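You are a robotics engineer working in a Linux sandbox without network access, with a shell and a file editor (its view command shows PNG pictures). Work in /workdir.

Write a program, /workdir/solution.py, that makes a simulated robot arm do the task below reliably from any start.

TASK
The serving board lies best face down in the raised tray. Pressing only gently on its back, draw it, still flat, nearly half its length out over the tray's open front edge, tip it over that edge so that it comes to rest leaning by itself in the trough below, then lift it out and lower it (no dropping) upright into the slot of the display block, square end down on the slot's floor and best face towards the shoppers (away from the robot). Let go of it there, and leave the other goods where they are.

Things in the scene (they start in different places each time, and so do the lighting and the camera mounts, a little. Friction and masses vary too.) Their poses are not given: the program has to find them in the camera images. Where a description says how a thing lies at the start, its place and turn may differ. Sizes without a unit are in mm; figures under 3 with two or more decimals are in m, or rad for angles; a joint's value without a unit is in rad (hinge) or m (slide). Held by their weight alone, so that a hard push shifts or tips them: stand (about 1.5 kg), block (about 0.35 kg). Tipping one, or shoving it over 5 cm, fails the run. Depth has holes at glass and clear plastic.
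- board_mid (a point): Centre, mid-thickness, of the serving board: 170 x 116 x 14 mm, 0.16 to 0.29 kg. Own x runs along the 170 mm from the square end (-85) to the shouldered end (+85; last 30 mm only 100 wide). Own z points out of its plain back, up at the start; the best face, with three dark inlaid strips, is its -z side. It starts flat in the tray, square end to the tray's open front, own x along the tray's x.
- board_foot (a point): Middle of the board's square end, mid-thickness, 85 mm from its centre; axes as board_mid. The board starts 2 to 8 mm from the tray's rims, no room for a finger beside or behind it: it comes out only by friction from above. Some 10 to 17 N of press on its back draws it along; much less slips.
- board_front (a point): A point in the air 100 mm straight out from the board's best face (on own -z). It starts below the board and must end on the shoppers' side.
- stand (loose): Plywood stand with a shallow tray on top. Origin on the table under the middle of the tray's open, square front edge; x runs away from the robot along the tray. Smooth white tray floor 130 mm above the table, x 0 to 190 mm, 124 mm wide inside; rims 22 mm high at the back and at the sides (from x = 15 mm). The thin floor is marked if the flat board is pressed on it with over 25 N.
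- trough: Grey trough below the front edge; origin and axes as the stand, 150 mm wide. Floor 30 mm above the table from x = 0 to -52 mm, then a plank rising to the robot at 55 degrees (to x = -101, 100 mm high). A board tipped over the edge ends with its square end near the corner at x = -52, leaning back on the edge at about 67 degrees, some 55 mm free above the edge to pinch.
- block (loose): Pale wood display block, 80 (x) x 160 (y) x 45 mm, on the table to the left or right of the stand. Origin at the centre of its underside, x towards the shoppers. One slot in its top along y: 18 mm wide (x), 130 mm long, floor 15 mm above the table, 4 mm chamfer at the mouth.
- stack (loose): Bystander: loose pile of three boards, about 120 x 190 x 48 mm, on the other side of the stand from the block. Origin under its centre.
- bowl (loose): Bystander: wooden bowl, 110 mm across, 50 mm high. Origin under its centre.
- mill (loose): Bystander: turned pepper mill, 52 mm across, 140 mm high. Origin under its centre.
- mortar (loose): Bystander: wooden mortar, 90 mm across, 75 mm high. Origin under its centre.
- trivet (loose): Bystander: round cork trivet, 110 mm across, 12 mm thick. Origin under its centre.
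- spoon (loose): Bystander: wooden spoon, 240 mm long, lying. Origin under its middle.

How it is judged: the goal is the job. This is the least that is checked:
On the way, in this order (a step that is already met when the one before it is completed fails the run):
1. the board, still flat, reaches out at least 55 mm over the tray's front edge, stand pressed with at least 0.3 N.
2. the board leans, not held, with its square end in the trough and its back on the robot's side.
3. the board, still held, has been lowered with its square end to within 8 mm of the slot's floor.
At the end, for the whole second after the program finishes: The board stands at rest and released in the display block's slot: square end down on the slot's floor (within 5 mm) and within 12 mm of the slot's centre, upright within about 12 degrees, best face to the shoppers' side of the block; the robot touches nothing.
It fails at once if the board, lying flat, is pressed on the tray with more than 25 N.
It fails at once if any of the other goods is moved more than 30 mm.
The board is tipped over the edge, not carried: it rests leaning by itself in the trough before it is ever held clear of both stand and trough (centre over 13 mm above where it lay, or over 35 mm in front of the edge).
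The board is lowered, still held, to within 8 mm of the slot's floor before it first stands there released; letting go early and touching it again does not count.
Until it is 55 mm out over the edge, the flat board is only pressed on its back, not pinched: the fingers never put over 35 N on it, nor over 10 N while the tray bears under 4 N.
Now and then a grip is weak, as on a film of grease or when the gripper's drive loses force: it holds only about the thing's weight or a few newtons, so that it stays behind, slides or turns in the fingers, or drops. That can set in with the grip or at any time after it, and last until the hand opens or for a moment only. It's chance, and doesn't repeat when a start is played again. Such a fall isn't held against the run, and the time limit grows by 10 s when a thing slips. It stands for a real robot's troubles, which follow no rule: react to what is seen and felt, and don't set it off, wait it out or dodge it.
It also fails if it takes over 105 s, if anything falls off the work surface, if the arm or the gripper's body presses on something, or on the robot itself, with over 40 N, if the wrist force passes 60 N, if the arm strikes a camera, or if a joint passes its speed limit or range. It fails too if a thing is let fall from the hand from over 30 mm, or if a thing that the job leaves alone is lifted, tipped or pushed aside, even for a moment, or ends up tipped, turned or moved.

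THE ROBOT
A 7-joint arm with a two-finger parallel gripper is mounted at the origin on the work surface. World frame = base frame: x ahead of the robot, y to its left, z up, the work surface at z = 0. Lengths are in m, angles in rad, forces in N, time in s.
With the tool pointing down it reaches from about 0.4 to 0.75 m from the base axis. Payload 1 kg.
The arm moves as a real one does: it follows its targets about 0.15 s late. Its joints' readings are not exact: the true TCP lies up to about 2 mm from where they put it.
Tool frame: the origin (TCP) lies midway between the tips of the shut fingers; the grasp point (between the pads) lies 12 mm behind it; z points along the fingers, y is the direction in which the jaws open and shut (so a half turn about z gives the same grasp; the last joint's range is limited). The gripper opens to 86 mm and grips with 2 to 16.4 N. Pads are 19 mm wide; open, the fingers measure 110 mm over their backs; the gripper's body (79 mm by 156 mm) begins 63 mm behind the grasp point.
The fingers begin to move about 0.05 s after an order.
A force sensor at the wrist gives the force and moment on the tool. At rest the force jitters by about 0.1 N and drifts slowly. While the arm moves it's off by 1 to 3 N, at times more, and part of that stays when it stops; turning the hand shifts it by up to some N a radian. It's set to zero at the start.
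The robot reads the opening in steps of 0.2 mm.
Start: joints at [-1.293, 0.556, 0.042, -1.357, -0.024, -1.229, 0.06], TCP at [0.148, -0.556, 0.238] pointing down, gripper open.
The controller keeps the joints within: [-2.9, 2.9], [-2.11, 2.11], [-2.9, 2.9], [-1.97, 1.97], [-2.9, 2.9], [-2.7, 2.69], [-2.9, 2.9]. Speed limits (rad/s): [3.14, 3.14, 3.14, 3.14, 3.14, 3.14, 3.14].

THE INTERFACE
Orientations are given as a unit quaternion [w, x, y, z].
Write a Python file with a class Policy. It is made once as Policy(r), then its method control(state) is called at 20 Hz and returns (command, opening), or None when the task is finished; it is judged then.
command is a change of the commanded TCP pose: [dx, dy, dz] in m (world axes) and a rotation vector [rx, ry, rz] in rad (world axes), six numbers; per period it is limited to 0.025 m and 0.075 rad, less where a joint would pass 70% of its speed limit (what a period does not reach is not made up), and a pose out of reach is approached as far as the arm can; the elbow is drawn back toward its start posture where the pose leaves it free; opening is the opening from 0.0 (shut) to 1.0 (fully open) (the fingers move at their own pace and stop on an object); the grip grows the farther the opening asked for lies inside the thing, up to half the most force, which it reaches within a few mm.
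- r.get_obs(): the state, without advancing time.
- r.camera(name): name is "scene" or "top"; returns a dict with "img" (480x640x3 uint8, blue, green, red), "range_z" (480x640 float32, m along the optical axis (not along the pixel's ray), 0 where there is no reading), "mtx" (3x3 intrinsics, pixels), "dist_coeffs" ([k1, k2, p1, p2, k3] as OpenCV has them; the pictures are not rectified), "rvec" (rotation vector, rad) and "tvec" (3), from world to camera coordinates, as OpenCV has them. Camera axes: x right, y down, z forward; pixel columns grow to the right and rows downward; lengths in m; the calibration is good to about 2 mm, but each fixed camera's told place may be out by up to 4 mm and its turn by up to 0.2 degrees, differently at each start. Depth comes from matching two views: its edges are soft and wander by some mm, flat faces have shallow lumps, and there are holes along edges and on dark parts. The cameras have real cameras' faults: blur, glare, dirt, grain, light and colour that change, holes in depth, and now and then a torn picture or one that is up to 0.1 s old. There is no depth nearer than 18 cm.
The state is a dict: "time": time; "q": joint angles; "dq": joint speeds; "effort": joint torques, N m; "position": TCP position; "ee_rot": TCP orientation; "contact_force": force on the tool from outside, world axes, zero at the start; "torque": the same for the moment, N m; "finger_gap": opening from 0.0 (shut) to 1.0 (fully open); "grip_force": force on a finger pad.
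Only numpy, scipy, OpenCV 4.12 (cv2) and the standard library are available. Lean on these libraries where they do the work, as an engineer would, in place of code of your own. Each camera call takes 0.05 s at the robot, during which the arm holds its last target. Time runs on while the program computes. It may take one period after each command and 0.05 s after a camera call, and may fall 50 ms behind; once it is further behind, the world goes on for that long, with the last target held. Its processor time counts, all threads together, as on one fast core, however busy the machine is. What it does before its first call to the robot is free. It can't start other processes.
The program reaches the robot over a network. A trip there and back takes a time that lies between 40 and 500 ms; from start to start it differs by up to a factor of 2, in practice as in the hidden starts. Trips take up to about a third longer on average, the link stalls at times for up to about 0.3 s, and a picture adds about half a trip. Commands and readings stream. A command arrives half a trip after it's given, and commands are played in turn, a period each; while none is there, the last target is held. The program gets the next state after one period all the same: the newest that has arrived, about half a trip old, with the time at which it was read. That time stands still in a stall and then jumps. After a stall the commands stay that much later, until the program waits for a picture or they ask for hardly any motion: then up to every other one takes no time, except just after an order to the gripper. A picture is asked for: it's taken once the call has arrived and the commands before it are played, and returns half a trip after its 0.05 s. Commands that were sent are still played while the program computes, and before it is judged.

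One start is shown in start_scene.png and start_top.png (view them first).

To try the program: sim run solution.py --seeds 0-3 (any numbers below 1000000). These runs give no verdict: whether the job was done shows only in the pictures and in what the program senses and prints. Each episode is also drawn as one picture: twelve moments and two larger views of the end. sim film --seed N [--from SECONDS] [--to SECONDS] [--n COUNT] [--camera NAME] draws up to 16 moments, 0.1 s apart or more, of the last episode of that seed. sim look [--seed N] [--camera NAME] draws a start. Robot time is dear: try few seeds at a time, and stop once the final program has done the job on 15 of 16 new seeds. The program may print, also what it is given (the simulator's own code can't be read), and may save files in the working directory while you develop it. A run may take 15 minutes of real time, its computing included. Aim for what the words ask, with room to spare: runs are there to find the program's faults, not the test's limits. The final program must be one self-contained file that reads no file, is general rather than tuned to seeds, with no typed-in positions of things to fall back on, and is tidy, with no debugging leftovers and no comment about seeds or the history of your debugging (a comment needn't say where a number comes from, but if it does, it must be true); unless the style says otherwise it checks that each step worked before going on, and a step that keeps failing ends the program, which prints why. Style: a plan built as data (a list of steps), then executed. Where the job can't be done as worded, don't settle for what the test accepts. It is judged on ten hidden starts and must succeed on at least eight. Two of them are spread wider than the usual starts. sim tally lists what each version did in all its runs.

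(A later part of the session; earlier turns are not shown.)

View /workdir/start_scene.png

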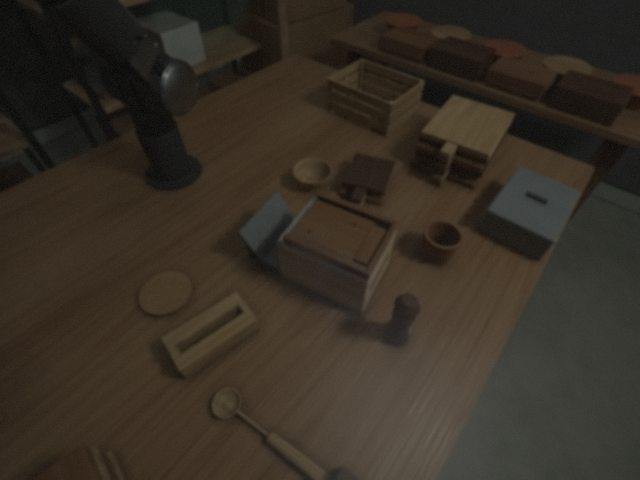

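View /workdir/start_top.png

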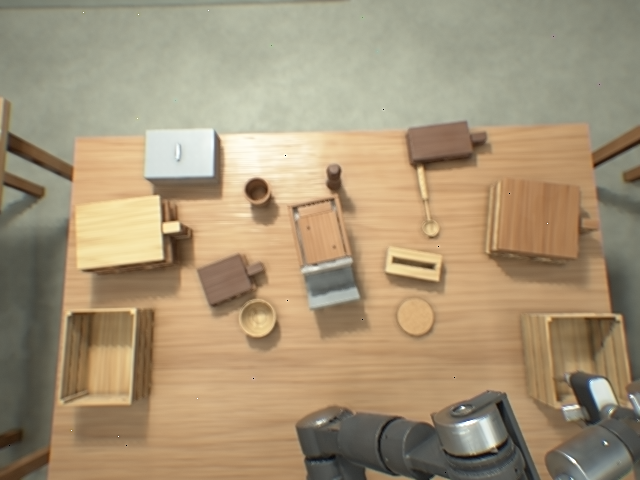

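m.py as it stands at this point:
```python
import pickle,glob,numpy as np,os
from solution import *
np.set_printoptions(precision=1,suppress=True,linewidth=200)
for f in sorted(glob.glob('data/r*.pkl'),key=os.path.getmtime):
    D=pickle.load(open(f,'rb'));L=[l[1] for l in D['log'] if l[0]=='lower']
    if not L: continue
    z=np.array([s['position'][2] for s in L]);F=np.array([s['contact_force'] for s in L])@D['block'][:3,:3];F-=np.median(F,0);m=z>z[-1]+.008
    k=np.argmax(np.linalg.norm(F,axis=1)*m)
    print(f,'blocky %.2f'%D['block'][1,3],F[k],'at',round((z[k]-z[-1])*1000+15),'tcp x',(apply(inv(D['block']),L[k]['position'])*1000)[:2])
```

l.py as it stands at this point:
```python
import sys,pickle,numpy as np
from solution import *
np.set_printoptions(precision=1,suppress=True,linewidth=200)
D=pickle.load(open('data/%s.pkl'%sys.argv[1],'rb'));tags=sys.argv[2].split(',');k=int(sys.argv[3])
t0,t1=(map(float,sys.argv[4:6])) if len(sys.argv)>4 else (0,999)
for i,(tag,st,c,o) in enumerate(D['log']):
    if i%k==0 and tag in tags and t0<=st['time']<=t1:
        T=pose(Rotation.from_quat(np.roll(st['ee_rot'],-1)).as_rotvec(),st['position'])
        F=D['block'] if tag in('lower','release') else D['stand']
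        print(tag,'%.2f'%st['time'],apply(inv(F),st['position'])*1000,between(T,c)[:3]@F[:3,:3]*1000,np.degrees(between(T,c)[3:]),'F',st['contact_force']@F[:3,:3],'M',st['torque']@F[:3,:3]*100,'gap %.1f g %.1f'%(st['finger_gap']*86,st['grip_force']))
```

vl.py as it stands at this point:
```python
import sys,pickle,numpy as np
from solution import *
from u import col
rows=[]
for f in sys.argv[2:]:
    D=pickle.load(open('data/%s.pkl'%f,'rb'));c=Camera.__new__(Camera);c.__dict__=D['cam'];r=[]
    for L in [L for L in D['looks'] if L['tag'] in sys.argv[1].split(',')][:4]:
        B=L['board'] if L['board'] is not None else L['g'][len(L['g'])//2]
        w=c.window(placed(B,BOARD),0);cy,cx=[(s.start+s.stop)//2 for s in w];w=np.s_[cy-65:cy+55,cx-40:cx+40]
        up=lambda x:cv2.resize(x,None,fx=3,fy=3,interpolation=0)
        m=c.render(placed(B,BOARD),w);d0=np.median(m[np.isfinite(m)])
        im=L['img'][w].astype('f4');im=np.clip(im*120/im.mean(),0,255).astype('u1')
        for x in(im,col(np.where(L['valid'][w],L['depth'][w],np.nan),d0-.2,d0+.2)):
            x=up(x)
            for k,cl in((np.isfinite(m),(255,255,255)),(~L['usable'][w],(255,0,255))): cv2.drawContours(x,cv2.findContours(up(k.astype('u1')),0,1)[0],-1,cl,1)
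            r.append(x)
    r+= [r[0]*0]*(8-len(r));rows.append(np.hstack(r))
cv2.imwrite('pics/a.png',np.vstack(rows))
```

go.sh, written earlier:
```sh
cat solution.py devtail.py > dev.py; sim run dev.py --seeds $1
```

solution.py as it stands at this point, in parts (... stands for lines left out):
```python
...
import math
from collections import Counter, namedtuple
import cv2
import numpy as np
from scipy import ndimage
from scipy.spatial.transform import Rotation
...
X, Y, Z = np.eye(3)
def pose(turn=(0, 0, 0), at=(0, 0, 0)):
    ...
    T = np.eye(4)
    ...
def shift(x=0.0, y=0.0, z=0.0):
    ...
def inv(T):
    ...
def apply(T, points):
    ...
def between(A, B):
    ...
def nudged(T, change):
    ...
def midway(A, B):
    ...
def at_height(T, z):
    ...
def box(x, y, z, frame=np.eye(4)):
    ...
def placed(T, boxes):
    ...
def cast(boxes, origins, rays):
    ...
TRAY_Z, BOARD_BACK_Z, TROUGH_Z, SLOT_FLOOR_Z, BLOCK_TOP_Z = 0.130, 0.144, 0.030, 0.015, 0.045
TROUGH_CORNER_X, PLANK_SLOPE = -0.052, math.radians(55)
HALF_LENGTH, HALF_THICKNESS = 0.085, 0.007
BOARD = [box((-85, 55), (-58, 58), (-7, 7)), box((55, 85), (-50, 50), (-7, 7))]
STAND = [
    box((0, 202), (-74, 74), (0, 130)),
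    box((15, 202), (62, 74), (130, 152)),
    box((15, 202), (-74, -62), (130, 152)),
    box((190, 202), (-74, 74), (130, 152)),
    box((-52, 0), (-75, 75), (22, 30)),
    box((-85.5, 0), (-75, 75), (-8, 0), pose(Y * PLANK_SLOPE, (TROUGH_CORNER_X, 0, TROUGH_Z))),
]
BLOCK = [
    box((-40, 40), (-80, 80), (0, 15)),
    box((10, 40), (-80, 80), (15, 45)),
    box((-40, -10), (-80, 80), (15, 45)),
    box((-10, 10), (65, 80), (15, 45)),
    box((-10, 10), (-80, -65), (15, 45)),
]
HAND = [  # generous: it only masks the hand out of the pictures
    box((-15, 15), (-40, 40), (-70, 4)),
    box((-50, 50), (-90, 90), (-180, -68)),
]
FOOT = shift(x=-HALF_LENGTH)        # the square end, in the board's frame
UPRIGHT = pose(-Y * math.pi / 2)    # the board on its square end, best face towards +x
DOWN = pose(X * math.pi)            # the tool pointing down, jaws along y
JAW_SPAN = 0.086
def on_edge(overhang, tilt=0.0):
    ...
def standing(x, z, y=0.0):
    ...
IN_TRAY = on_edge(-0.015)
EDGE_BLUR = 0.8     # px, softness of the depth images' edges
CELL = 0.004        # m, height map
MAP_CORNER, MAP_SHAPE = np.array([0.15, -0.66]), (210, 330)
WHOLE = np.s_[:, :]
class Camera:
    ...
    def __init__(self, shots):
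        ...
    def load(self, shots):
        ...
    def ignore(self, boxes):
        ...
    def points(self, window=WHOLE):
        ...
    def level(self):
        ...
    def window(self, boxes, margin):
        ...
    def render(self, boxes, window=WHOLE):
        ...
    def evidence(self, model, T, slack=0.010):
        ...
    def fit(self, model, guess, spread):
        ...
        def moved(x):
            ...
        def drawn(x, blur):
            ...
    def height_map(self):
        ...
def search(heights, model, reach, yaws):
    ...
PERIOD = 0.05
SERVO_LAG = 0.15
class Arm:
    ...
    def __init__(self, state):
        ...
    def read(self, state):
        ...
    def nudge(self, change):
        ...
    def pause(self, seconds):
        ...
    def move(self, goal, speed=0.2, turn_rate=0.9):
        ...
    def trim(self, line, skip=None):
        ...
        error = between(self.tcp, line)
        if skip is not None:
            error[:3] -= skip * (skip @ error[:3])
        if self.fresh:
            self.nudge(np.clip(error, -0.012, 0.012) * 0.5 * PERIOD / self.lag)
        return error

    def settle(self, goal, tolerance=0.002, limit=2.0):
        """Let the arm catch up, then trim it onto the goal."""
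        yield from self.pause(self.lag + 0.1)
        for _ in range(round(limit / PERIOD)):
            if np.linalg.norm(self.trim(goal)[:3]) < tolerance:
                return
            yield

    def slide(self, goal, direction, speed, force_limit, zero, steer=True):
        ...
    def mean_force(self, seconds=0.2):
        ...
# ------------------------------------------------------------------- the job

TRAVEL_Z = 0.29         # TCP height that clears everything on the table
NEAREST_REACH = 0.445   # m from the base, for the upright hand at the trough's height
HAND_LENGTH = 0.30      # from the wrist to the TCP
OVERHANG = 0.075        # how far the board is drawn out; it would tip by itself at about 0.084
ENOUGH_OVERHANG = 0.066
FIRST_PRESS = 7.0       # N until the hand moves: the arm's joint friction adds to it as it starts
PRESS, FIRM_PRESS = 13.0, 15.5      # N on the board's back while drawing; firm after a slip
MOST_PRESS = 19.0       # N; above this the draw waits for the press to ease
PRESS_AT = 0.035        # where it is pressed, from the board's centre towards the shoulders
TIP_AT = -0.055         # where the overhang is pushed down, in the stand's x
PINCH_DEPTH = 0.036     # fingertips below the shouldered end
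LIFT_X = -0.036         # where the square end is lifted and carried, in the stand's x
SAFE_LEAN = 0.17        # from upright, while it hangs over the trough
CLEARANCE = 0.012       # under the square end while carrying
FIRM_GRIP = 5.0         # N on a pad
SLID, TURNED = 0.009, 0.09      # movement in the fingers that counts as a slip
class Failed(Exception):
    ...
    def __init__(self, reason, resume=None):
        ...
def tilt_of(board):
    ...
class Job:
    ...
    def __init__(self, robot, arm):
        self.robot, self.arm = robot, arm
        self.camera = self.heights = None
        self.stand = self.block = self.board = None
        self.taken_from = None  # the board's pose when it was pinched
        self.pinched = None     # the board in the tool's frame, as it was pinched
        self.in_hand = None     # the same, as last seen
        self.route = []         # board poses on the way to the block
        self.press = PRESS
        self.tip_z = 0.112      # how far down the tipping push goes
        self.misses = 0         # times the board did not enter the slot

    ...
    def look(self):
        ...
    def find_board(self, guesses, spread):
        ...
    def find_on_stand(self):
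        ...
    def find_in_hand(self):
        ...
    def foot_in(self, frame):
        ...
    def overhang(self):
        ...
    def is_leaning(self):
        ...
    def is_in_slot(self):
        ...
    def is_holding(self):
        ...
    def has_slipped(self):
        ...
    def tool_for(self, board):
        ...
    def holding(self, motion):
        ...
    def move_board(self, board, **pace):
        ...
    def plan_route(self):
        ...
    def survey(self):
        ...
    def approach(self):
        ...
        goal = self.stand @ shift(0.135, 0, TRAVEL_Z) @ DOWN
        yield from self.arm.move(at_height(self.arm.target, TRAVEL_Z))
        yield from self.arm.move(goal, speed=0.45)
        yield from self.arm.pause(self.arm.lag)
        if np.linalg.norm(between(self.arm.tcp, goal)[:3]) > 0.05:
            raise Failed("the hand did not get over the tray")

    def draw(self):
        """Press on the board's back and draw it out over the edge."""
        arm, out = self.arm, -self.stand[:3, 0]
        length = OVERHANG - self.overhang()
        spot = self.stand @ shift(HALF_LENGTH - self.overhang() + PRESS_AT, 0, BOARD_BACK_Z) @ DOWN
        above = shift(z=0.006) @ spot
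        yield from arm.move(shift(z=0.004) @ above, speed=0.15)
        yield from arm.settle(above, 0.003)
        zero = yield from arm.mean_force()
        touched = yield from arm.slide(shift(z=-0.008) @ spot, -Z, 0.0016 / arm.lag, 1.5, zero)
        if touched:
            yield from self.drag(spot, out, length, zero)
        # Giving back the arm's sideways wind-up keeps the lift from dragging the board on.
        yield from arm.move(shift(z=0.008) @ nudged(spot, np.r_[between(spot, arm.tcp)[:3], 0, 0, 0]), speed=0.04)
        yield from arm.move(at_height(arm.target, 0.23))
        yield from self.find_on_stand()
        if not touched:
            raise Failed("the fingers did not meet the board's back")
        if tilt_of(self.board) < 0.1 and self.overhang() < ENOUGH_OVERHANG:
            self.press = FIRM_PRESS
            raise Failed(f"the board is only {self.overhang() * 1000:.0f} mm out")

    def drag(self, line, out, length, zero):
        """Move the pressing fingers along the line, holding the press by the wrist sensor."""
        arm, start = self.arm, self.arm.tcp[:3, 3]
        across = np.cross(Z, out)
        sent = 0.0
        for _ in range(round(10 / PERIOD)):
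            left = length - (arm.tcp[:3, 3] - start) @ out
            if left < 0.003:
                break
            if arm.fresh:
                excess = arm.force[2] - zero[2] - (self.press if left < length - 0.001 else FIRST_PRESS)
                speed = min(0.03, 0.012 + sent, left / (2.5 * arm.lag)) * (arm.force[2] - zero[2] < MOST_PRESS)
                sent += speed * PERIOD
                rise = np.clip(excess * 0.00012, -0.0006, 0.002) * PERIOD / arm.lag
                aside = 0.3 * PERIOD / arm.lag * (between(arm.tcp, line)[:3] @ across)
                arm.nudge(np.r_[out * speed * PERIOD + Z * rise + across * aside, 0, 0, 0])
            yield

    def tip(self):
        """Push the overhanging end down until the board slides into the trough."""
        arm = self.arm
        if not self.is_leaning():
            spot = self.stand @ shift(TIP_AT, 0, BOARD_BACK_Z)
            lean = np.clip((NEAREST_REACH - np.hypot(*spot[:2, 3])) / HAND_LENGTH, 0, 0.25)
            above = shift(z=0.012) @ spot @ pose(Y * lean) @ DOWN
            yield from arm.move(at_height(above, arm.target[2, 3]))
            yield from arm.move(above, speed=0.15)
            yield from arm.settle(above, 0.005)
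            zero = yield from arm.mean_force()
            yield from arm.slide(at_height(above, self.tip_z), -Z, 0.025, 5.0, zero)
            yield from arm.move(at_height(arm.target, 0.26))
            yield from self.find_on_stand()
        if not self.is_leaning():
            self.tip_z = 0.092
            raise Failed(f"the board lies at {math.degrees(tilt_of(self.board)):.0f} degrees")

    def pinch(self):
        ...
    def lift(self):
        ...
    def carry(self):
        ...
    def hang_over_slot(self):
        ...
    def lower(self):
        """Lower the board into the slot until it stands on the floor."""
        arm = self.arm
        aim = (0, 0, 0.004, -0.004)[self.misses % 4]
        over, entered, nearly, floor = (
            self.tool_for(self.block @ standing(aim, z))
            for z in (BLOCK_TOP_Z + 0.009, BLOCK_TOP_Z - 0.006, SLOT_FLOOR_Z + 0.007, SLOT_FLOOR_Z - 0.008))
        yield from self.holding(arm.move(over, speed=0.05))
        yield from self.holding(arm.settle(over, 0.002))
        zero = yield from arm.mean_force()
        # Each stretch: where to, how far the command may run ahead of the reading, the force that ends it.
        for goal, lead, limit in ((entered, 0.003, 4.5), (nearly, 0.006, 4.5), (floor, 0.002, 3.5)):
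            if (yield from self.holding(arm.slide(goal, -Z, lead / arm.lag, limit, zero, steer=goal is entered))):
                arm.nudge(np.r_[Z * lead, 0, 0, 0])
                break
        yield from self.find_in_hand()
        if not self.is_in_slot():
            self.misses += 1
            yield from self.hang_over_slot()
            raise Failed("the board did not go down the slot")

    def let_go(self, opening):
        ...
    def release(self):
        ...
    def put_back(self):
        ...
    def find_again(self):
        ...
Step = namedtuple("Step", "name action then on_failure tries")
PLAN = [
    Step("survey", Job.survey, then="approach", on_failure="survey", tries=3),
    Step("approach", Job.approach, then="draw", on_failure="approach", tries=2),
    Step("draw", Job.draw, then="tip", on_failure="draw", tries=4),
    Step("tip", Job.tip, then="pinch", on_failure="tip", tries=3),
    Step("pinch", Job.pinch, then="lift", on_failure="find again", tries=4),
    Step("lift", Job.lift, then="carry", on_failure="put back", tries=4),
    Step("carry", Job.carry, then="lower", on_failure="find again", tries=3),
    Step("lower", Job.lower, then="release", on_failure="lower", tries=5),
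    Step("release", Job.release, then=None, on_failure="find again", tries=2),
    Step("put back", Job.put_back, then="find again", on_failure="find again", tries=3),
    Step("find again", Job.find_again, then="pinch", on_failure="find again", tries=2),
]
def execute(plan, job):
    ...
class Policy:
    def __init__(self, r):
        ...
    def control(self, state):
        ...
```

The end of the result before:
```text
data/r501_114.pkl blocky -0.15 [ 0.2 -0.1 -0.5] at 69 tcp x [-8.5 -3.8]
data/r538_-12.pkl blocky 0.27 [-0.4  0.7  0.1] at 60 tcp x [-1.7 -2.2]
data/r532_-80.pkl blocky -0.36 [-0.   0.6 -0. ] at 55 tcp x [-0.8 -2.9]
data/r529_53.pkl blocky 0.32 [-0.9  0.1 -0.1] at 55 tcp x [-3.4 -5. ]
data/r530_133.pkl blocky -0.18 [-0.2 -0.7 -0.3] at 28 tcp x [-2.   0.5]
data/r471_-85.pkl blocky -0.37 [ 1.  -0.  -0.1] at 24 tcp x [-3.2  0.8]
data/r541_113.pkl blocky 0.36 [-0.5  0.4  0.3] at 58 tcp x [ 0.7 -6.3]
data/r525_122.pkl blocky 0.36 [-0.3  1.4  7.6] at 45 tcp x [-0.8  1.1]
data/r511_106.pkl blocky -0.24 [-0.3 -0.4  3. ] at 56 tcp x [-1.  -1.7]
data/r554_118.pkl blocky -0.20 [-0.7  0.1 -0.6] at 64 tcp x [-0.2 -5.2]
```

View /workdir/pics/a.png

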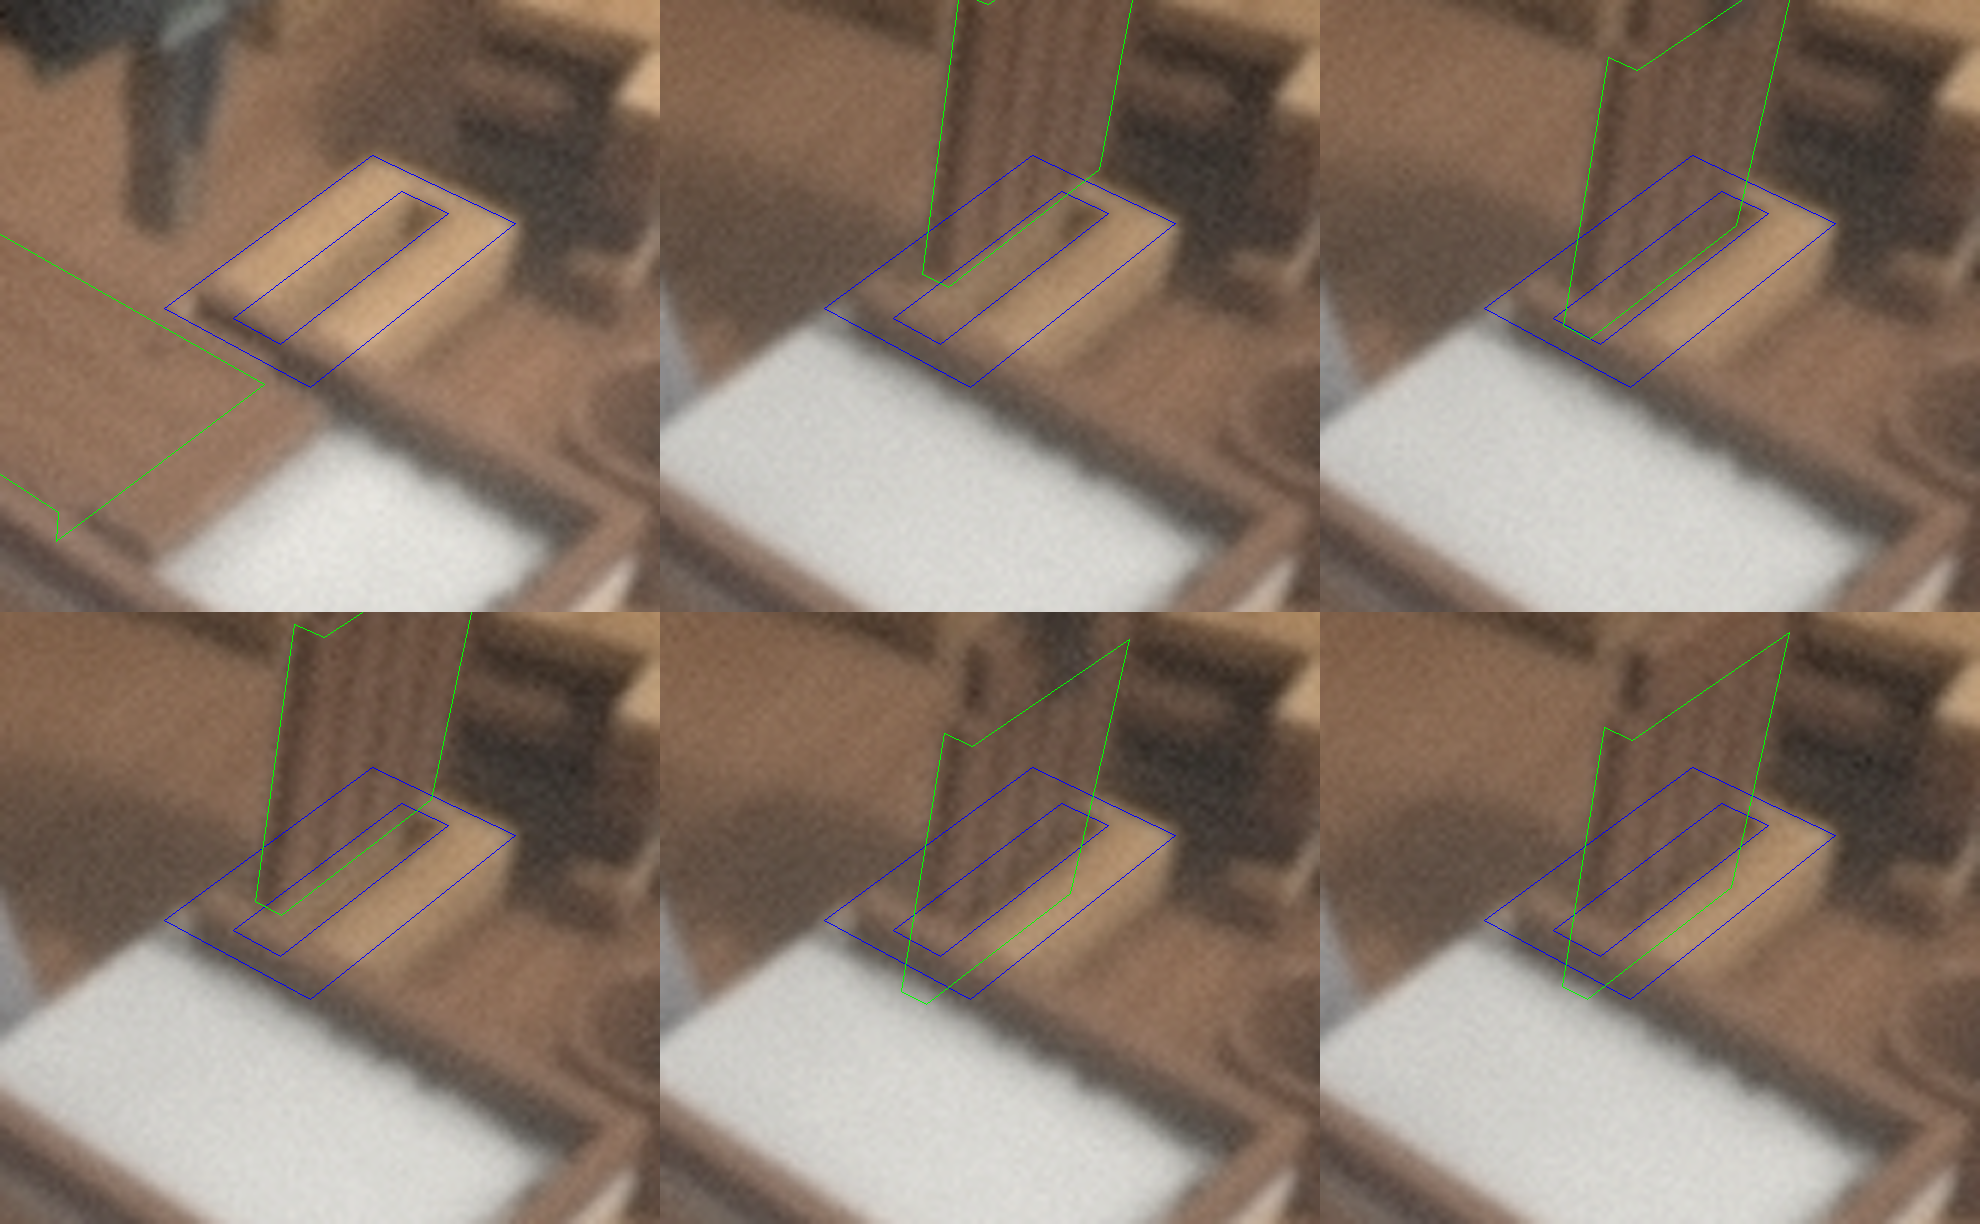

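```bash
cd /workdir; python3 - <<'E'
s=open('solution.py').read()
def rep(a,b):
    global s
    assert s.count(a)==1,a
    s=s.replace(a,b)
def sec(a,b,new):
    global s
    i=s.index(a);j=s.index(b,i);s=s[:i]+new+s[j:]
sec('    def draw(self)','    def tip(self)','''    def draw(self):
        """Press on the board's back and draw it out over the edge."""
        arm = self.arm
        above = self.stand @ shift(HALF_LENGTH - self.overhang() + PRESS_AT, 0, BOARD_BACK_Z + 0.006) @ DOWN
        yield from arm.move(above, speed=0.15)
        yield from arm.settle(above, 0.003)
        zero = yield from arm.mean_force()
        yield from self.drag(above, OVERHANG - self.overhang(), zero)
        # Aiming at where the hand really is gives back the arm's wind-up, which would drag the board on.
        yield from arm.move(shift(*between(above, arm.tcp)[:3] + Z * 0.008) @ above, speed=0.04)
        yield from arm.move(at_height(arm.target, 0.23))
        yield from self.find_on_stand()
        if tilt_of(self.board) < 0.1 and self.overhang() < ENOUGH_OVERHANG:
            self.press = FIRM_PRESS
            raise Failed(f"the board is only {self.overhang() * 1000:.0f} mm out")

    def drag(self, start, length, zero):
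        """Glide down onto the board and take it along by this length, holding the press by the wrist sensor.

        The hand lands already moving outwards: from rest, the shoulder's friction would turn
        round under load and add some 10 N to the press.
        """
        arm, out, across = self.arm, -self.stand[:3, 0], self.stand[:3, 1]
        caught_at, speed = None, 0.0045 / arm.lag
        for _ in range(round(16 / PERIOD)):
            press, place = arm.force[2] - zero[2], apply(inv(self.stand), arm.tcp[:3, 3])
            if caught_at is None and press > CATCHING_PRESS:
                caught_at = place[0]
            left = length if caught_at is None else length - (caught_at - place[0])
            if left < 0.003 or place[0] < 0.02 or place[2] < BOARD_BACK_Z - 0.008:
                break
            if arm.fresh:
                if press > 0.75 * self.press:
                    speed = min(speed + 0.02 * PERIOD, 0.03)
                onward = min(speed, left / (2.5 * arm.lag)) * (press < MOST_PRESS)
                rise = (press - self.press) * 0.00012 / arm.lag
                aside = 0.3 / arm.lag * (between(arm.tcp, start)[:3] @ across)
                arm.nudge(np.r_[out * onward + Z * rise + across * aside, 0, 0, 0] * PERIOD)
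            yield

''')
sec("FIRST_PRESS =","PRESS, FIRM","CATCHING_PRESS = 5.0    # N from which the board is taken to follow the fingers\n")
rep("PRESS_AT = 0.035        # where it is pressed,","PRESS_AT = 0.048        # where the glide onto it begins,")
rep("self.tip_z = 0.092","self.tip_z = 0.084")
rep("self.tip_z = 0.112","self.tip_z = 0.092")
rep('''    def settle(self, goal, tolerance=0.002, limit=2.0):''','''    def settle(self, goal, tolerance, skip=None):''')
rep("range(round(limit / PERIOD))","range(round(6 * self.lag / PERIOD))")
rep("self.trim(goal)[:3]","self.trim(goal, skip)[:3]")
rep("arm.settle(over, 0.002)","arm.settle(over, 0.002, skip=Z)")
rep("(BLOCK_TOP_Z + 0.009,","(BLOCK_TOP_Z + 0.008,")
open('solution.py','w').write(s)
E
sh go.sh 8-13 | cut -c1-170; python3 m.py | tail -6
```

```text
seed 8: ran (41.79 s, 1.4 s of it while the program computed)
  peaks (forces smoothed over 0.04 s; joint_speed as a share of its limit): {'wrist_N': 13.85, 'joint_speed': 0.34}
  printed:
    [survey] t=2.1 lag 0.31 stand [511.9 106.5   6.5] block [ 492.  -236.3   -5.6] Fzmax 0.0
    [draw] t=17.2 foot/stand [-48.3   1.   30.5  -0.1 -67.1  -0.5] ev 431/0.78 Fzmax 13.3
    [tip] t=17.2 foot/stand [-48.3   1.   30.5  -0.1 -67.1  -0.5] ev 431/0.78
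    [pinch] t=24.0 gap 14.1 grip 8.2 Fzmax 2.0
    [lift] t=26.4 foot/block [-45.3 332.8  70.2  -1.6   9.8  12.4] inhand [ 7.1  0.5 -2.5  0.3  0.   0.1] grip 8.2 ev 988/0.84 Fzmax 1.9
    [carry] t=30.1 foot/block [-0.9 -6.3 66.1 -0.8  0.3  0.1] inhand [ 5.8 -0.5 -1.8  0.4  0.2  0.4] grip 8.2 ev 3207/0.90 Fzmax -1.7
    [lower] t=37.0 foot/block [ 0.1 -0.3 12.7  0.  -0.1  0. ] inhand [ 5.6 -0.2 -1.9  0.4  0.1  0.4] grip 8.2 ev 2375/0.91 Fzmax 4.1
    [release] t=40.4 foot/block [-0.3 -0.4 12.9 -0.1  0.1  0.2] inhand [ 5.6 -0.2 -1.9  0.4  0.1  0.4] grip 0.0 ev 3014/0.93 Fzmax 2.5
    Done: the board stands in the display block.
    data/r511_106.pkl q4min -1.70 q7 0.05 1.72
seed 9: ran (48.19 s, 1.48 s of it while the program computed)
  peaks (forces smoothed over 0.04 s; joint_speed as a share of its limit): {'wrist_N': 13.22, 'joint_speed': 0.34}
  printed:
    [survey] t=2.0 lag 0.31 stand [555.  118.5  10.3] block [ 530.4 -195.5    3.3] Fzmax 0.0
    [draw] t=17.2 foot/stand [-79.6   0.8  67.6  -0.7 -41.6   0.1] ev 1393/0.90 Fzmax 12.5
    [tip] t=24.5 foot/stand [-49.5   0.8  30.7  -0.6 -66.7  -0. ] ev 223/0.69 Fzmax 1.7
    [pinch] t=30.8 gap 14.1 grip 8.2 Fzmax 1.2
    [lift] t=32.9 foot/block [ 10.  304.6  69.2  -1.   10.    7.3] inhand [ 6.   0.4 -2.9  0.4  0.2 -0.1] grip 8.2 ev 627/0.79 Fzmax 2.6
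    [carry] t=36.4 foot/block [-2.6 -3.7 65.3 -0.3  0.3  0.1] inhand [ 3.8  1.1 -1.3  0.4  0.4 -0.2] grip 8.2 ev 2553/0.90 Fzmax -1.2
    [lower] t=43.5 foot/block [ 0.7 -0.8 12.7 -0.4 -0.1  0.2] inhand [ 2.8  1.3 -1.2  0.6  0.3  0.1] grip 8.2 ev 1923/0.93 Fzmax 7.4
    [release] t=46.7 foot/block [ 0.6 -0.9 12.9 -0.1  0.   0.3] inhand [ 2.8  1.3 -1.2  0.6  0.3  0.1] grip 0.0 ev 2629/0.92 Fzmax 7.5
    Done: the board stands in the display block.
    data/r554_118.pkl q4min -1.73 q7 0.06 1.70
seed 10: ran (52.13 s, 1.45 s of it while the program computed)
  peaks (forces smoothed over 0.04 s; joint_speed as a share of its limit): {'wrist_N': 13.95, 'joint_speed': 0.33}
  printed:
    [survey] t=2.4 lag 0.36 stand [479.5  68.6  -3.8] block [ 479.1 -220.4   -6.2] Fzmax 0.0
    [draw] t=18.5 foot/stand [-75.9   1.1  67.3   0.3 -42.9  -0.2] ev 526/0.82 Fzmax 13.4
    [tip] t=26.1 foot/stand [-49.9   1.   31.    0.6 -66.3   0.4] ev 551/0.83 Fzmax 1.6
    [pinch] t=33.1 gap 14.1 grip 8.2 Fzmax 6.0
    [lift] t=35.5 foot/block [-62.5 282.8  67.6  -0.7  10.    2.5] inhand [ 6.   0.7 -3.5  0.1  0.1  0. ] grip 8.1 ev 1271/0.89 Fzmax 9.6
    [carry] t=39.1 foot/block [-1.4 -5.1 62.5 -0.3  0.1  0. ] inhand [ 2.4  0.1 -2.4  0.2  0.  -0.1] grip 8.2 ev 3333/0.91 Fzmax -1.6
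    [lower] t=47.2 foot/block [ 0.4 -1.3 12.9 -0.2 -0.1  0.1] inhand [ 1.1 -0.1 -2.3  0.3  0.   0. ] grip 8.2 ev 2608/0.93 Fzmax 7.2
    [release] t=50.7 foot/block [ 0.5 -1.5 12.8 -0.3 -0.5 -0. ] inhand [ 1.1 -0.1 -2.3  0.3  0.   0. ] grip 0.0 ev 3145/0.93 Fzmax 8.3
    Done: the board stands in the display block.
    data/r479_68.pkl q4min -1.92 q7 0.06 1.79
seed 11: ran (51.52 s, 1.47 s of it while the program computed)
  peaks (forces smoothed over 0.04 s; joint_speed as a share of its limit): {'wrist_N': 13.37, 'joint_speed': 0.3}
  printed:
    [survey] t=2.5 lag 0.36 stand [ 470.4 -139.9   -5.5] block [432.7 181.4  -9.5] Fzmax 0.0
    [draw] t=17.5 foot/stand [-80.    3.5 136.6   0.1  -0.1   0.1] ev 3670/0.94 Fzmax 13.2
    [tip] t=25.2 foot/stand [-47.2   2.6  30.6   0.4 -67.3   0.8] ev 689/0.87 Fzmax 1.4
    [pinch] t=32.0 gap 14.1 grip 8.1 Fzmax 2.0
    [lift] t=34.3 foot/block [  54.9 -313.5   64.2   -0.     9.2    4.2] inhand [-0.4  0.3  0.3  0.3 -0.5  0.2] grip 8.2 ev 1611/0.93 Fzmax 2.7
    [carry] t=38.2 foot/block [ 0.6 -1.3 70.3  0.7  0.2  0. ] inhand [ 0.9  1.3  0.3  0.3 -0.1 -0.1] grip 8.2 ev 1612/0.88 Fzmax -1.1
    [lower] t=46.5 foot/block [ 0.9  1.2 12.4  0.1 -0.1  0.3] inhand [-0.5  1.5  0.4  0.6 -0.  -0.1] grip 8.2 ev 1290/0.91 Fzmax 7.1
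    [release] t=50.0 foot/block [ 1.2  0.3 13.1  0.  -0.1  0.3] inhand [-0.5  1.5  0.4  0.6 -0.  -0.1] grip 0.0 ev 1476/0.91 Fzmax 8.7
    Done: the board stands in the display block.
    data/r470_-139.pkl q4min -1.92 q7 -1.70 0.07
seed 12: ran (49.43 s, 1.3 s of it while the program computed)
  peaks (forces smoothed over 0.04 s; joint_speed as a share of its limit): {'wrist_N': 13.53, 'joint_speed': 0.36}
  printed:
    [survey] t=2.1 lag 0.33 stand [426.4 112.7  -7.5] block [453.5 365.9   1.5] Fzmax 0.0
    [draw] t=17.1 foot/stand [-82.2  -1.2  73.5   0.2 -37.8  -0.7] ev 500/0.82 Fzmax 13.5
    [tip] t=24.2 foot/stand [-49.5  -2.2  30.6   0.8 -66.4   0.9] ev 531/0.82 Fzmax 1.8
    [pinch] t=31.2 gap 14.1 grip 8.1 Fzmax 1.2
    [lift] t=33.7 foot/block [ -66.5 -250.9   70.3    1.5    9.4   -8.9] inhand [ 6.7  0.9 -1.5  0.2 -0.1 -0.2] grip 8.1 ev 1215/0.87 Fzmax 2.6
    [carry] t=37.1 foot/block [ 0.4 -2.5 71.6  0.4  0.   0.7] inhand [10.3  1.1 -2.   0.9  0.  -0.1] grip 8.2 ev 884/0.81 Fzmax -1.6
    [lower] t=44.4 foot/block [ 0.3 -0.2 10.9 -0.1 -0.1 -0.1] inhand [ 5.   0.7 -1.5  0.7  0.1  0.1] grip 8.2 ev 808/0.86 Fzmax 7.4
    [release] t=48.0 foot/block [ 0.5 -0.6 12.7 -0.3 -0.1  0.7] inhand [ 5.   0.7 -1.5  0.7  0.1  0.1] grip 0.0 ev 959/0.87 Fzmax 7.5
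    Done: the board stands in the display block.
    data/r426_112.pkl q4min -1.93 q7 -1.25 0.49
seed 13: ran (55.05 s, 1.73 s of it while the program computed)
  peaks (forces smoothed over 0.04 s; joint_speed as a share of its limit): {'wrist_N': 13.47, 'joint_speed': 0.34}
  printed:
    [survey] t=2.2 lag 0.33 stand [525.4 -44.    1.1] block [ 516.6 -345.3   -3. ] Fzmax 0.0
    [draw] t=17.6 foot/stand [-49.2   0.8  31.9   0.7 -66.5   0. ] ev 594/0.81 Fzmax 13.1
    [tip] t=17.6 foot/stand [-49.2   0.8  31.9   0.7 -66.5   0. ] ev 594/0.81
    [pinch] t=24.7 gap 14.1 grip 8.2 Fzmax 1.7
    [lift] t=26.9 foot/block [-44.  294.   54.2  -1.    9.4   4.5] inhand [-9.3 -0.2 -0.   0.4 -0.4  0.2] grip 8.1 ev 1481/0.89 Fzmax 0.8
    Step 'lift' failed: the board is slipping in the fingers.
    [put back] t=29.3 Fzmax -1.0
    [find again] t=32.3 foot/stand [-49.   -4.7  31.5   0.3 -66.7   0.5] ev 606/0.82 Fzmax 0.6
    [pinch] t=37.2 gap 14.1 grip 8.1 Fzmax 1.6
    [lift] t=39.6 foot/block [-42.5 289.6  64.   -1.    9.4   4.3] inhand [ 0.5  0.7  0.4  0.2 -0.4  0.2] grip 8.1 ev 1521/0.88 Fzmax 1.0
    [carry] t=43.0 foot/block [-2.6 -4.3 67.6 -0.1  0.7  0.1] inhand [ 0.8  0.6  1.7  0.3  0.  -0.2] grip 8.2 ev 4764/0.91 Fzmax -1.4
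    [lower] t=50.3 foot/block [-0.1 -1.1 13.2 -0.2  0.1  0.1] inhand [-0.2  0.3  2.   0.4  0.1 -0.1] grip 8.2 ev 3438/0.92 Fzmax 7.0
    [release] t=53.6 foot/block [-0.  -0.5 13.7  0.1 -0.1  0.3] inhand [-0.2  0.3  2.   0.4  0.1 -0.1] grip 0.0 ev 4538/0.95 Fzmax 7.3
    Done: the board stands in the display block.
    data/r525_-44.pkl q4min -1.56 q7 -0.05 1.59
seed 8 drawn, picture: /workdir/pics/film_25_8.png
seed 9 drawn, picture: /workdir/pics/film_25_9.png
seed 10 drawn, picture: /workdir/pics/film_25_10.png
seed 11 drawn, picture: /workdir/pics/film_25_11.png
seed 12 drawn, picture: /workdir/pics/film_25_12.png
seed 13 drawn, picture: /workdir/pics/film_25_13.png
6 run
data/r511_106.pkl blocky -0.24 [-0.3 -0.8 -0. ] at 68 tcp x [-3.8 -5. ]
data/r554_118.pkl blocky -0.20 [-0.   0.2  0.7] at 66 tcp x [-2.  -4.6]
data/r470_-139.pkl blocky 0.18 [0.8 0.4 0.6] at 68 tcp x [ 4.1 -2.4]
data/r479_68.pkl blocky -0.22 [ 0.7 -0.4 -0.1] at 63 tcp x [-6.  -1.3]
data/r426_112.pkl blocky 0.37 [ 0.4  0.7 -0.3] at 69 tcp x [-3.2 -6.8]
data/r525_-44.pkl blocky -0.35 [ 1.1 -0.3  0.7] at 68 tcp x [ 3.7 -6.7]
```

```bash
cd /workdir; python3 l.py r525_-44 draw 3 8.5 16.8 | cut -c1-110; python3 l.py r525_-44 "lift,put back" 3 24 29.5 | cut -c1-150; python3 vl.py "lift,find again" r525_-44
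```

View /workdir/pics/a.png

```text
draw 8.56 [148.5  -0.4 150.8] [-4.9  4.  -4.8] [0.1 0.5 0. ] F [ 1.2 -1.  -0.1] M [2.7 0.6 3.9] gap 0.5 g 0.0
draw 8.69 [148.5  -0.6 150.8] [-7.   4.2 -5.6] [0.1 0.6 0.1] F [ 0.9 -1.1  0.1] M [2.7 0.2 3.4] gap 0.5 g 0.0
draw 8.86 [145.4  -0.3 147. ] [-5.9  4.  -2.5] [0.1 0.3 0.1] F [ 0.8 -1.3  0. ] M [2.5 0.1 2.9] gap 0.5 g 0.0
draw 9.01 [142.7  -0.1 146.1] [-5.2  3.8 -2.3] [0.1 0.3 0. ] F [ 1.  -1.3  0. ] M [ 2.6 -0.2  3.4] gap 0.5 g 0
draw 9.14 [141.3  -0.1 147.4] [-5.8  3.9 -4.2] [0.1 0.4 0. ] F [ 0.9 -1.4  0.3] M [ 2.  -0.3  3.7] gap 0.5 g 0
draw 9.31 [138.9   0.  147.2] [-5.5  3.7 -4.8] [0.1 0.5 0. ] F [ 0.6 -1.3  0. ] M [ 1.8 -1.2  4.8] gap 0.5 g 0
draw 9.47 [136.7   0.  146.6] [-5.4  3.7 -4.9] [0.1 0.5 0. ] F [ 1.  -1.2  0.1] M [ 1.8 -1.2  4.4] gap 0.5 g 0
draw 9.62 [134.7   0.  146. ] [-5.4  3.7 -5. ] [0.1 0.5 0. ] F [ 1.1 -1.1  0.2] M [1.6 0.1 3.6] gap 0.5 g 0.0
draw 9.75 [132.9   0.  145.4] [-5.6  3.7 -5.1] [0.1 0.5 0. ] F [ 1.  -1.1  0.3] M [ 2.6 -0.7  3.8] gap 0.5 g 0
draw 9.91 [130.8   0.  144.6] [-5.5  3.7 -5. ] [0.1 0.5 0. ] F [ 1.2 -1.1 -0.2] M [ 1.8 -0.1  3.4] gap 0.5 g 0
draw 10.06 [129.2   0.  144.2] [-5.9  3.7 -5.3] [0.1 0.6 0. ] F [ 0.8 -1.   1.3] M [  3.  -13.5   2.7] gap 0.5
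draw 10.22 [127.9  -0.  144.2] [-6.7  3.7 -5.9] [0.1 0.7 0. ] F [ 2.4 -1.2  2.2] M [  5.2 -24.3   3.3] gap 0.5
draw 10.36 [126.5  -0.1 144.2] [-7.2  3.9 -6.4] [0.1 0.8 0. ] F [ 2.5 -1.1  4. ] M [  5.7 -31.6   2.3] gap 0.5
draw 10.51 [125.   -0.2 144.1] [-7.8  4.  -6.8] [0.2 0.9 0. ] F [ 2.9 -1.1  6.5] M [  8.1 -42.1   3. ] gap 0.5
draw 10.66 [123.6  -0.3 144.1] [-8.4  4.1 -7.1] [0.2 1.  0. ] F [ 3.3 -1.1  7. ] M [  7.6 -46.4   4. ] gap 0.5
draw 10.80 [122.2  -0.4 144.1] [-9.   4.3 -7.4] [0.2 1.1 0. ] F [ 3.5 -0.9  7.4] M [  7.3 -49.9   2.9] gap 0.5
draw 10.88 [121.3  -0.5 144.1] [-9.4  4.4 -7.6] [0.2 1.1 0. ] F [ 3.6 -0.9  8. ] M [  8.2 -51.2   2.8] gap 0.5
draw 11.09 [118.9  -0.6 144.1] [-9.1  4.6 -7.8] [0.2 1.2 0. ] F [ 3.6 -0.9  8.7] M [  6.3 -54.3   3.3] gap 0.5
draw 11.25 [117.1  -0.6 144.1] [-9.3  4.7 -8. ] [0.2 1.3 0. ] F [ 3.9 -1.1  9.1] M [  6.9 -56.3   3.7] gap 0.5
draw 11.40 [115.8  -0.7 144.1] [-10.1   4.8  -8.2] [0.2 1.3 0. ] F [ 4.2 -1.   9.3] M [  5.4 -59.5   3.9] gap 
draw 11.55 [114.1  -0.7 144.1] [-10.4   4.9  -8.4] [0.2 1.3 0. ] F [ 3.8 -1.2  9.7] M [  4.8 -59.    3.1] gap 
draw 11.62 [113.2  -0.7 144.1] [-10.9   5.   -8.5] [0.2 1.3 0. ] F [ 3.9 -1.1  9.7] M [  4.3 -60.3   3.4] gap 
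draw 11.85 [110.5  -0.6 144.1] [-10.5   5.1  -8.7] [0.3 1.4 0. ] F [ 4.2 -1.2 10.1] M [  4.4 -61.7   3.9] gap 
draw 12.00 [108.7  -0.6 144.1] [-11.4   5.1  -8.8] [0.3 1.4 0. ] F [ 4.5 -1.2 10.1] M [  3.1 -63.2   5. ] gap 
draw 12.17 [107.1  -0.6 144.1] [-13.1   5.2  -9. ] [0.3 1.5 0. ] F [ 4.6 -1.2 10.8] M [  3.4 -65.6   4.6] gap 
draw 12.30 [105.2  -0.5 144.1] [-14.9   5.2  -9.1] [0.3 1.5 0. ] F [ 4.3 -1.5 11.2] M [  3.2 -66.6   4.3] gap 
draw 12.46 [102.4  -0.5 144.1] [-16.2   5.2  -9.2] [ 0.3  1.5 -0. ] F [ 4.5 -0.9 11.2] M [  2.9 -66.6   5.1] g
draw 12.62 [ 99.1  -0.4 144.1] [-17.3   5.2  -9.3] [ 0.3  1.5 -0. ] F [ 4.7 -1.3 11.3] M [  3.1 -68.3   6.1] g
draw 12.76 [ 95.7  -0.3 144.1] [-18.4   5.2  -9.3] [ 0.3  1.6 -0. ] F [ 4.4 -1.  11.4] M [  3.6 -68.9   4.5] g
draw 12.91 [ 91.6  -0.3 144.1] [-18.8   5.1  -9.4] [ 0.3  1.6 -0. ] F [ 4.7 -1.4 11.6] M [  3.9 -68.4   4.4] g
draw 13.06 [ 87.3  -0.2 144.1] [-19.    5.1  -9.5] [ 0.3  1.6 -0. ] F [ 4.5 -1.7 12.1] M [  4.  -70.5   4.2] g
draw 13.21 [ 82.9  -0.2 144.1] [-19.1   5.1  -9.5] [ 0.3  1.6 -0. ] F [ 4.6 -1.1 12.1] M [  3.3 -70.7   3.9] g
draw 13.37 [ 78.3  -0.1 144.1] [-19.    5.   -9.6] [ 0.3  1.6 -0. ] F [ 4.5 -1.1 12.3] M [  4.6 -72.    5. ] g
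draw 13.51 [ 74.1  -0.1 144. ] [-19.4   5.   -9.6] [ 0.3  1.7 -0. ] F [ 4.5 -1.6 12.1] M [  4.6 -71.8   4.5] g
draw 13.51 [ 74.1  -0.1 144. ] [-19.4   5.   -9.6] [ 0.3  1.7 -0. ] F [ 4.5 -1.6 12.1] M [  4.6 -71.8   4.5] g
draw 13.78 [ 66.  -0. 144.] [-14.2   5.   -9.6] [ 0.3  1.6 -0. ] F [ 4.7 -1.3 12.2] M [  4.  -67.8   4.2] gap 
draw 13.97 [ 63.3  -0.  144. ] [-16.    5.   -9.7] [ 0.3  1.7 -0. ] F [ 4.6 -1.2 12.3] M [  2.9 -71.8   3.7] g
draw 14.10 [ 61.8  -0.  144. ] [-19.1   5.   -9.7] [ 0.3  1.7 -0. ] F [ 4.5 -1.3 11.9] M [  4.1 -72.4   3.8] g
draw 14.23 [ 61.3  -0.  144. ] [-23.    5.   -9.8] [ 0.3  1.8 -0. ] F [ 5.2 -1.  12.4] M [  4.2 -78.2   4.8] g
draw 14.39 [ 57.  -0. 144.] [-22.8   5.   -9.8] [ 0.3  1.7 -0. ] F [ 5.1 -1.1 12.2] M [  4.1 -75.2   3.6] gap 
draw 14.56 [ 52.1  -0.  144. ] [-21.2   5.   -9.8] [ 0.3  1.7 -0. ] F [ 5.2 -0.9 12.3] M [  3.8 -74.3   4.6] g
draw 14.72 [ 47.5  -0.  144. ] [-19.    5.   -9.9] [ 0.3  1.7 -0. ] F [ 4.7 -1.2 12.3] M [  4.2 -75.1   3.6] g
draw 14.86 [ 43.5  -0.  144. ] [-16.7   5.   -9.9] [ 0.3  1.7 -0. ] F [ 4.6 -1.3 12.4] M [  3.9 -74.2   3.8] g
draw 15.01 [ 39.9  -0.  144. ] [-14.1   5.   -9.9] [ 0.3  1.7 -0. ] F [ 4.9 -1.3 12.4] M [  4.6 -73.9   3.8] g
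draw 15.14 [ 37.4  -0.  144. ] [-11.3   4.8  -9.2] [ 0.3  1.7 -0. ] F [ 5.1 -1.  12.9] M [  4.2 -75.2   2.7] g
draw 15.31 [ 35.1  -0.  144. ] [-7.   3.9 -6.2] [ 0.3  1.7 -0. ] F [ 4.8 -1.2 13. ] M [  4.8 -75.9   3.9] gap 
draw 15.47 [ 33.8  -0.  144. ] [-2.6  2.7 -1.8] [ 0.2  1.6 -0. ] F [ 5.1 -1.4 12.9] M [  4.9 -74.9   4.1] gap 
draw 15.60 [ 33.2  -0.  144. ] [1.2 1.4 2.9] [ 0.2  1.5 -0. ] F [ 4.7 -1.1 12.2] M [  6.  -72.5   4.1] gap 0.5
draw 15.76 [ 32.3  -0.  144. ] [4.6 0.4 6.5] [ 0.2  1.2 -0.1] F [ 4.9 -1.3 11.1] M [  3.8 -71.9   3.6] gap 0.5
draw 15.91 [ 29.1   0.3 144.1] [ 8.8 -0.3  7.9] [ 0.1  0.4 -0.1] F [ 2.5 -1.1  3.2] M [ -0.3 -29.4   2.1] gap 
draw 16.06 [ 28.8   0.4 146.6] [ 9.1 -0.5 17.6] [ 0.  -0.  -0.1] F [ 0.9 -0.7 -0. ] M [ 4.  -0.5  3.6] gap 0.5
draw 16.22 [ 33.8  -2.4 152. ] [ 4.1  2.4 39. ] [0.1 0.3 0.1] F [ 0.7 -1.6 -0.5] M [-0.2 -1.2  3.6] gap 0.5 g 
draw 16.36 [ 36.3  -4.1 154.8] [ 1.7  4.1 63. ] [0.1 0.5 0.2] F [ 0.9 -1.   0. ] M [4.9 1.5 4. ] gap 0.5 g 0.1
draw 16.50 [ 35.8  -4.1 157.7] [ 2.2  4.1 72.3] [0.1 0.1 0.2] F [ 1.1 -1.  -1. ] M [ 2.5 -2.1  3.2] gap 0.5 g 
draw 16.64 [ 37.   -3.9 177.4] [ 1.   3.9 52.6] [0.1 0.3 0.1] F [ 1.2 -1.1 -0. ] M [ 2.5 -2.5  3.6] gap 0.5 g 
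lift 24.73 [  2.4   0.  153.3] [-0.8  3.8 -0.8] [ 0.5  0.1 -0.1] F [2.8 0.4 0.5] M [  0.3 -60.3 -10.7] gap 14.1 g 8.2
lift 24.89 [  2.    0.  153.4] [-0.4  3.8  2.9] [ 0.5  0.  -0.2] F [2.7 0.4 0.7] M [ -1.6 -63.2  -9.5] gap 14.1 g 8.2
lift 25.05 [  1.7  -0.  153.5] [-0.2  3.8  4.9] [ 0.5 -0.  -0.2] F [3.1 0.4 0.8] M [ -2.3 -65.4  -8.6] gap 14.1 g 8.2
lift 25.20 [  1.    0.  153.9] [-1.   3.5  8. ] [ 0.4 -1.6 -0.2] F [ 2.5  0.2 -1. ] M [ -4.  -69.5  -6.2] gap 14.4 g 8.2
lift 25.35 [ -0.3   0.3 156.4] [-3.4  2.4 14. ] [ 0.2 -5.1 -0.3] F [ 2.2  0.5 -1.8] M [  0.1 -70.1  -5.9] gap 14.6 g 8.2
lift 25.50 [ -1.1   0.4 159.3] [-7.   1.5 21.3] [-0.  -9.2 -0.4] F [ 1.9  0.  -1.6] M [  0.9 -70.5  -4.1] gap 14.8 g 8.2
lift 25.66 [  2.    0.2 163.1] [-13.7   0.9  26. ] [ -0.1 -11.4  -0.4] F [ 3.2 -0.2 -2. ] M [  1.8 -75.7  -4.3] gap 14.4 g 8.2
lift 25.81 [ -1.9  -0.8 170.1] [-11.4   1.6  22.4] [ -0.1 -10.4  -0.3] F [ 1.   0.1 -1.7] M [  6.3 -39.8  -4.1] gap 14.1 g 8.1
lift 25.96 [ -6.4  -2.9 180.6] [-6.9  3.7 12. ] [ 0.2 -6.7 -0.1] F [ 0.8  0.5 -1.9] M [  0.9 -36.3  -2.3] gap 14.1 g 8.1
put back 26.10 [-10.6  -3.3 190.2] [-2.5  4.   2.1] [ 0.4 -3.1 -0.1] F [ 0.1  0.3 -2.7] M [  2.5 -27.9  -2.1] gap 14.1 g 8.1
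put back 27.21 [-13.6  -2.9 195.5] [ 3.7  3.5 -6.5] [ 0.5  2.3 -0.1] F [ 0.6  0.6 -2.5] M [  3.  -21.   -2.5] gap 14.1 g 8.1
put back 27.35 [-14.3  -2.8 195.8] [  9.8   3.2 -12.4] [ 0.6  6.1 -0.1] F [ 1.3  0.5 -2.7] M [  0.9 -35.   -1. ] gap 14.1 g 8.1
put back 27.50 [-11.4  -2.7 195.4] [ 12.6   2.8 -18. ] [ 0.7  8.6 -0.1] F [ 1.8  0.2 -2.3] M [  1.4 -37.3  -1.6] gap 14.1 g 8.2
put back 27.64 [ -7.2  -1.9 190.2] [ 12.6   1.8 -17.2] [ 0.6  8.3 -0.2] F [ 0.7  0.3 -2.4] M [  4.9 -33.5  -3.3] gap 13.9 g 8.2
put back 27.80 [ -0.7  -2.2 183.1] [  7.1   2.1 -11. ] [ 0.5  4.9 -0.3] F [ 1.1  0.3 -2.2] M [  3.  -41.8  -3.4] gap 14.1 g 8.2
put back 27.94 [  3.9  -2.3 177.3] [ 2.5  2.2 -5.3] [ 0.5  1.8 -0.3] F [ 1.4  0.5 -2.9] M [  2.7 -48.8  -3.2] gap 14.1 g 8.2
put back 28.10 [  5.5  -2.6 174.9] [ 0.8  2.5 -2.9] [ 0.4  0.2 -0.3] F [ 1.2  0.3 -2.8] M [  4.1 -50.2  -3.8] gap 14.1 g 8.2
put back 28.25 [  6.2  -3.2 175.8] [ 0.2  3.1 -3.8] [ 0.5  0.1 -0.2] F [ 1.3  0.5 -2.1] M [  2.5 -50.6  -3. ] gap 14.1 g 8.2
put back 28.39 [  6.1  -3.6 175.6] [ 0.2  3.6 -4.7] [ 0.5 -0.  -0.2] F [ 1.1  0.2 -2.4] M [  0.9 -50.5  -3. ] gap 14.1 g 8.2
put back 28.55 [  6.1  -3.8 175.3] [ 0.2  3.8 -6.2] [ 0.5 -0.1 -0.2] F [ 1.3  0.4 -2.1] M [  3.1 -50.   -2.5] gap 14.1 g 8.2
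put back 28.69 [  6.2  -3.9 174.8] [ 0.2  3.8 -7.5] [ 0.5 -0.1 -0.2] F [ 1.   0.2 -2.2] M [  2.2 -50.9  -3.4] gap 14.1 g 8.2
put back 28.85 [  7.   -4.  173.4] [-0.6  3.9 -7.9] [ 0.5 -0.  -0.2] F [ 1.1  0.3 -2. ] M [  2.8 -52.3  -3.6] gap 14.1 g 8.2
put back 29.00 [  8.   -4.  171.8] [-1.7  3.9 -8.1] [ 0.5  0.1 -0.1] F [ 1.6  0.3 -2.1] M [  3.6 -54.4  -3.5] gap 14.1 g 8.2
put back 29.14 [  6.9  -3.9 169.5] [-0.6  3.8 -7.6] [ 0.5 -0.  -0.2] F [ 1.3  0.2 -2.2] M [  2.4 -51.3  -3.6] gap 14.1 g 8.2
```

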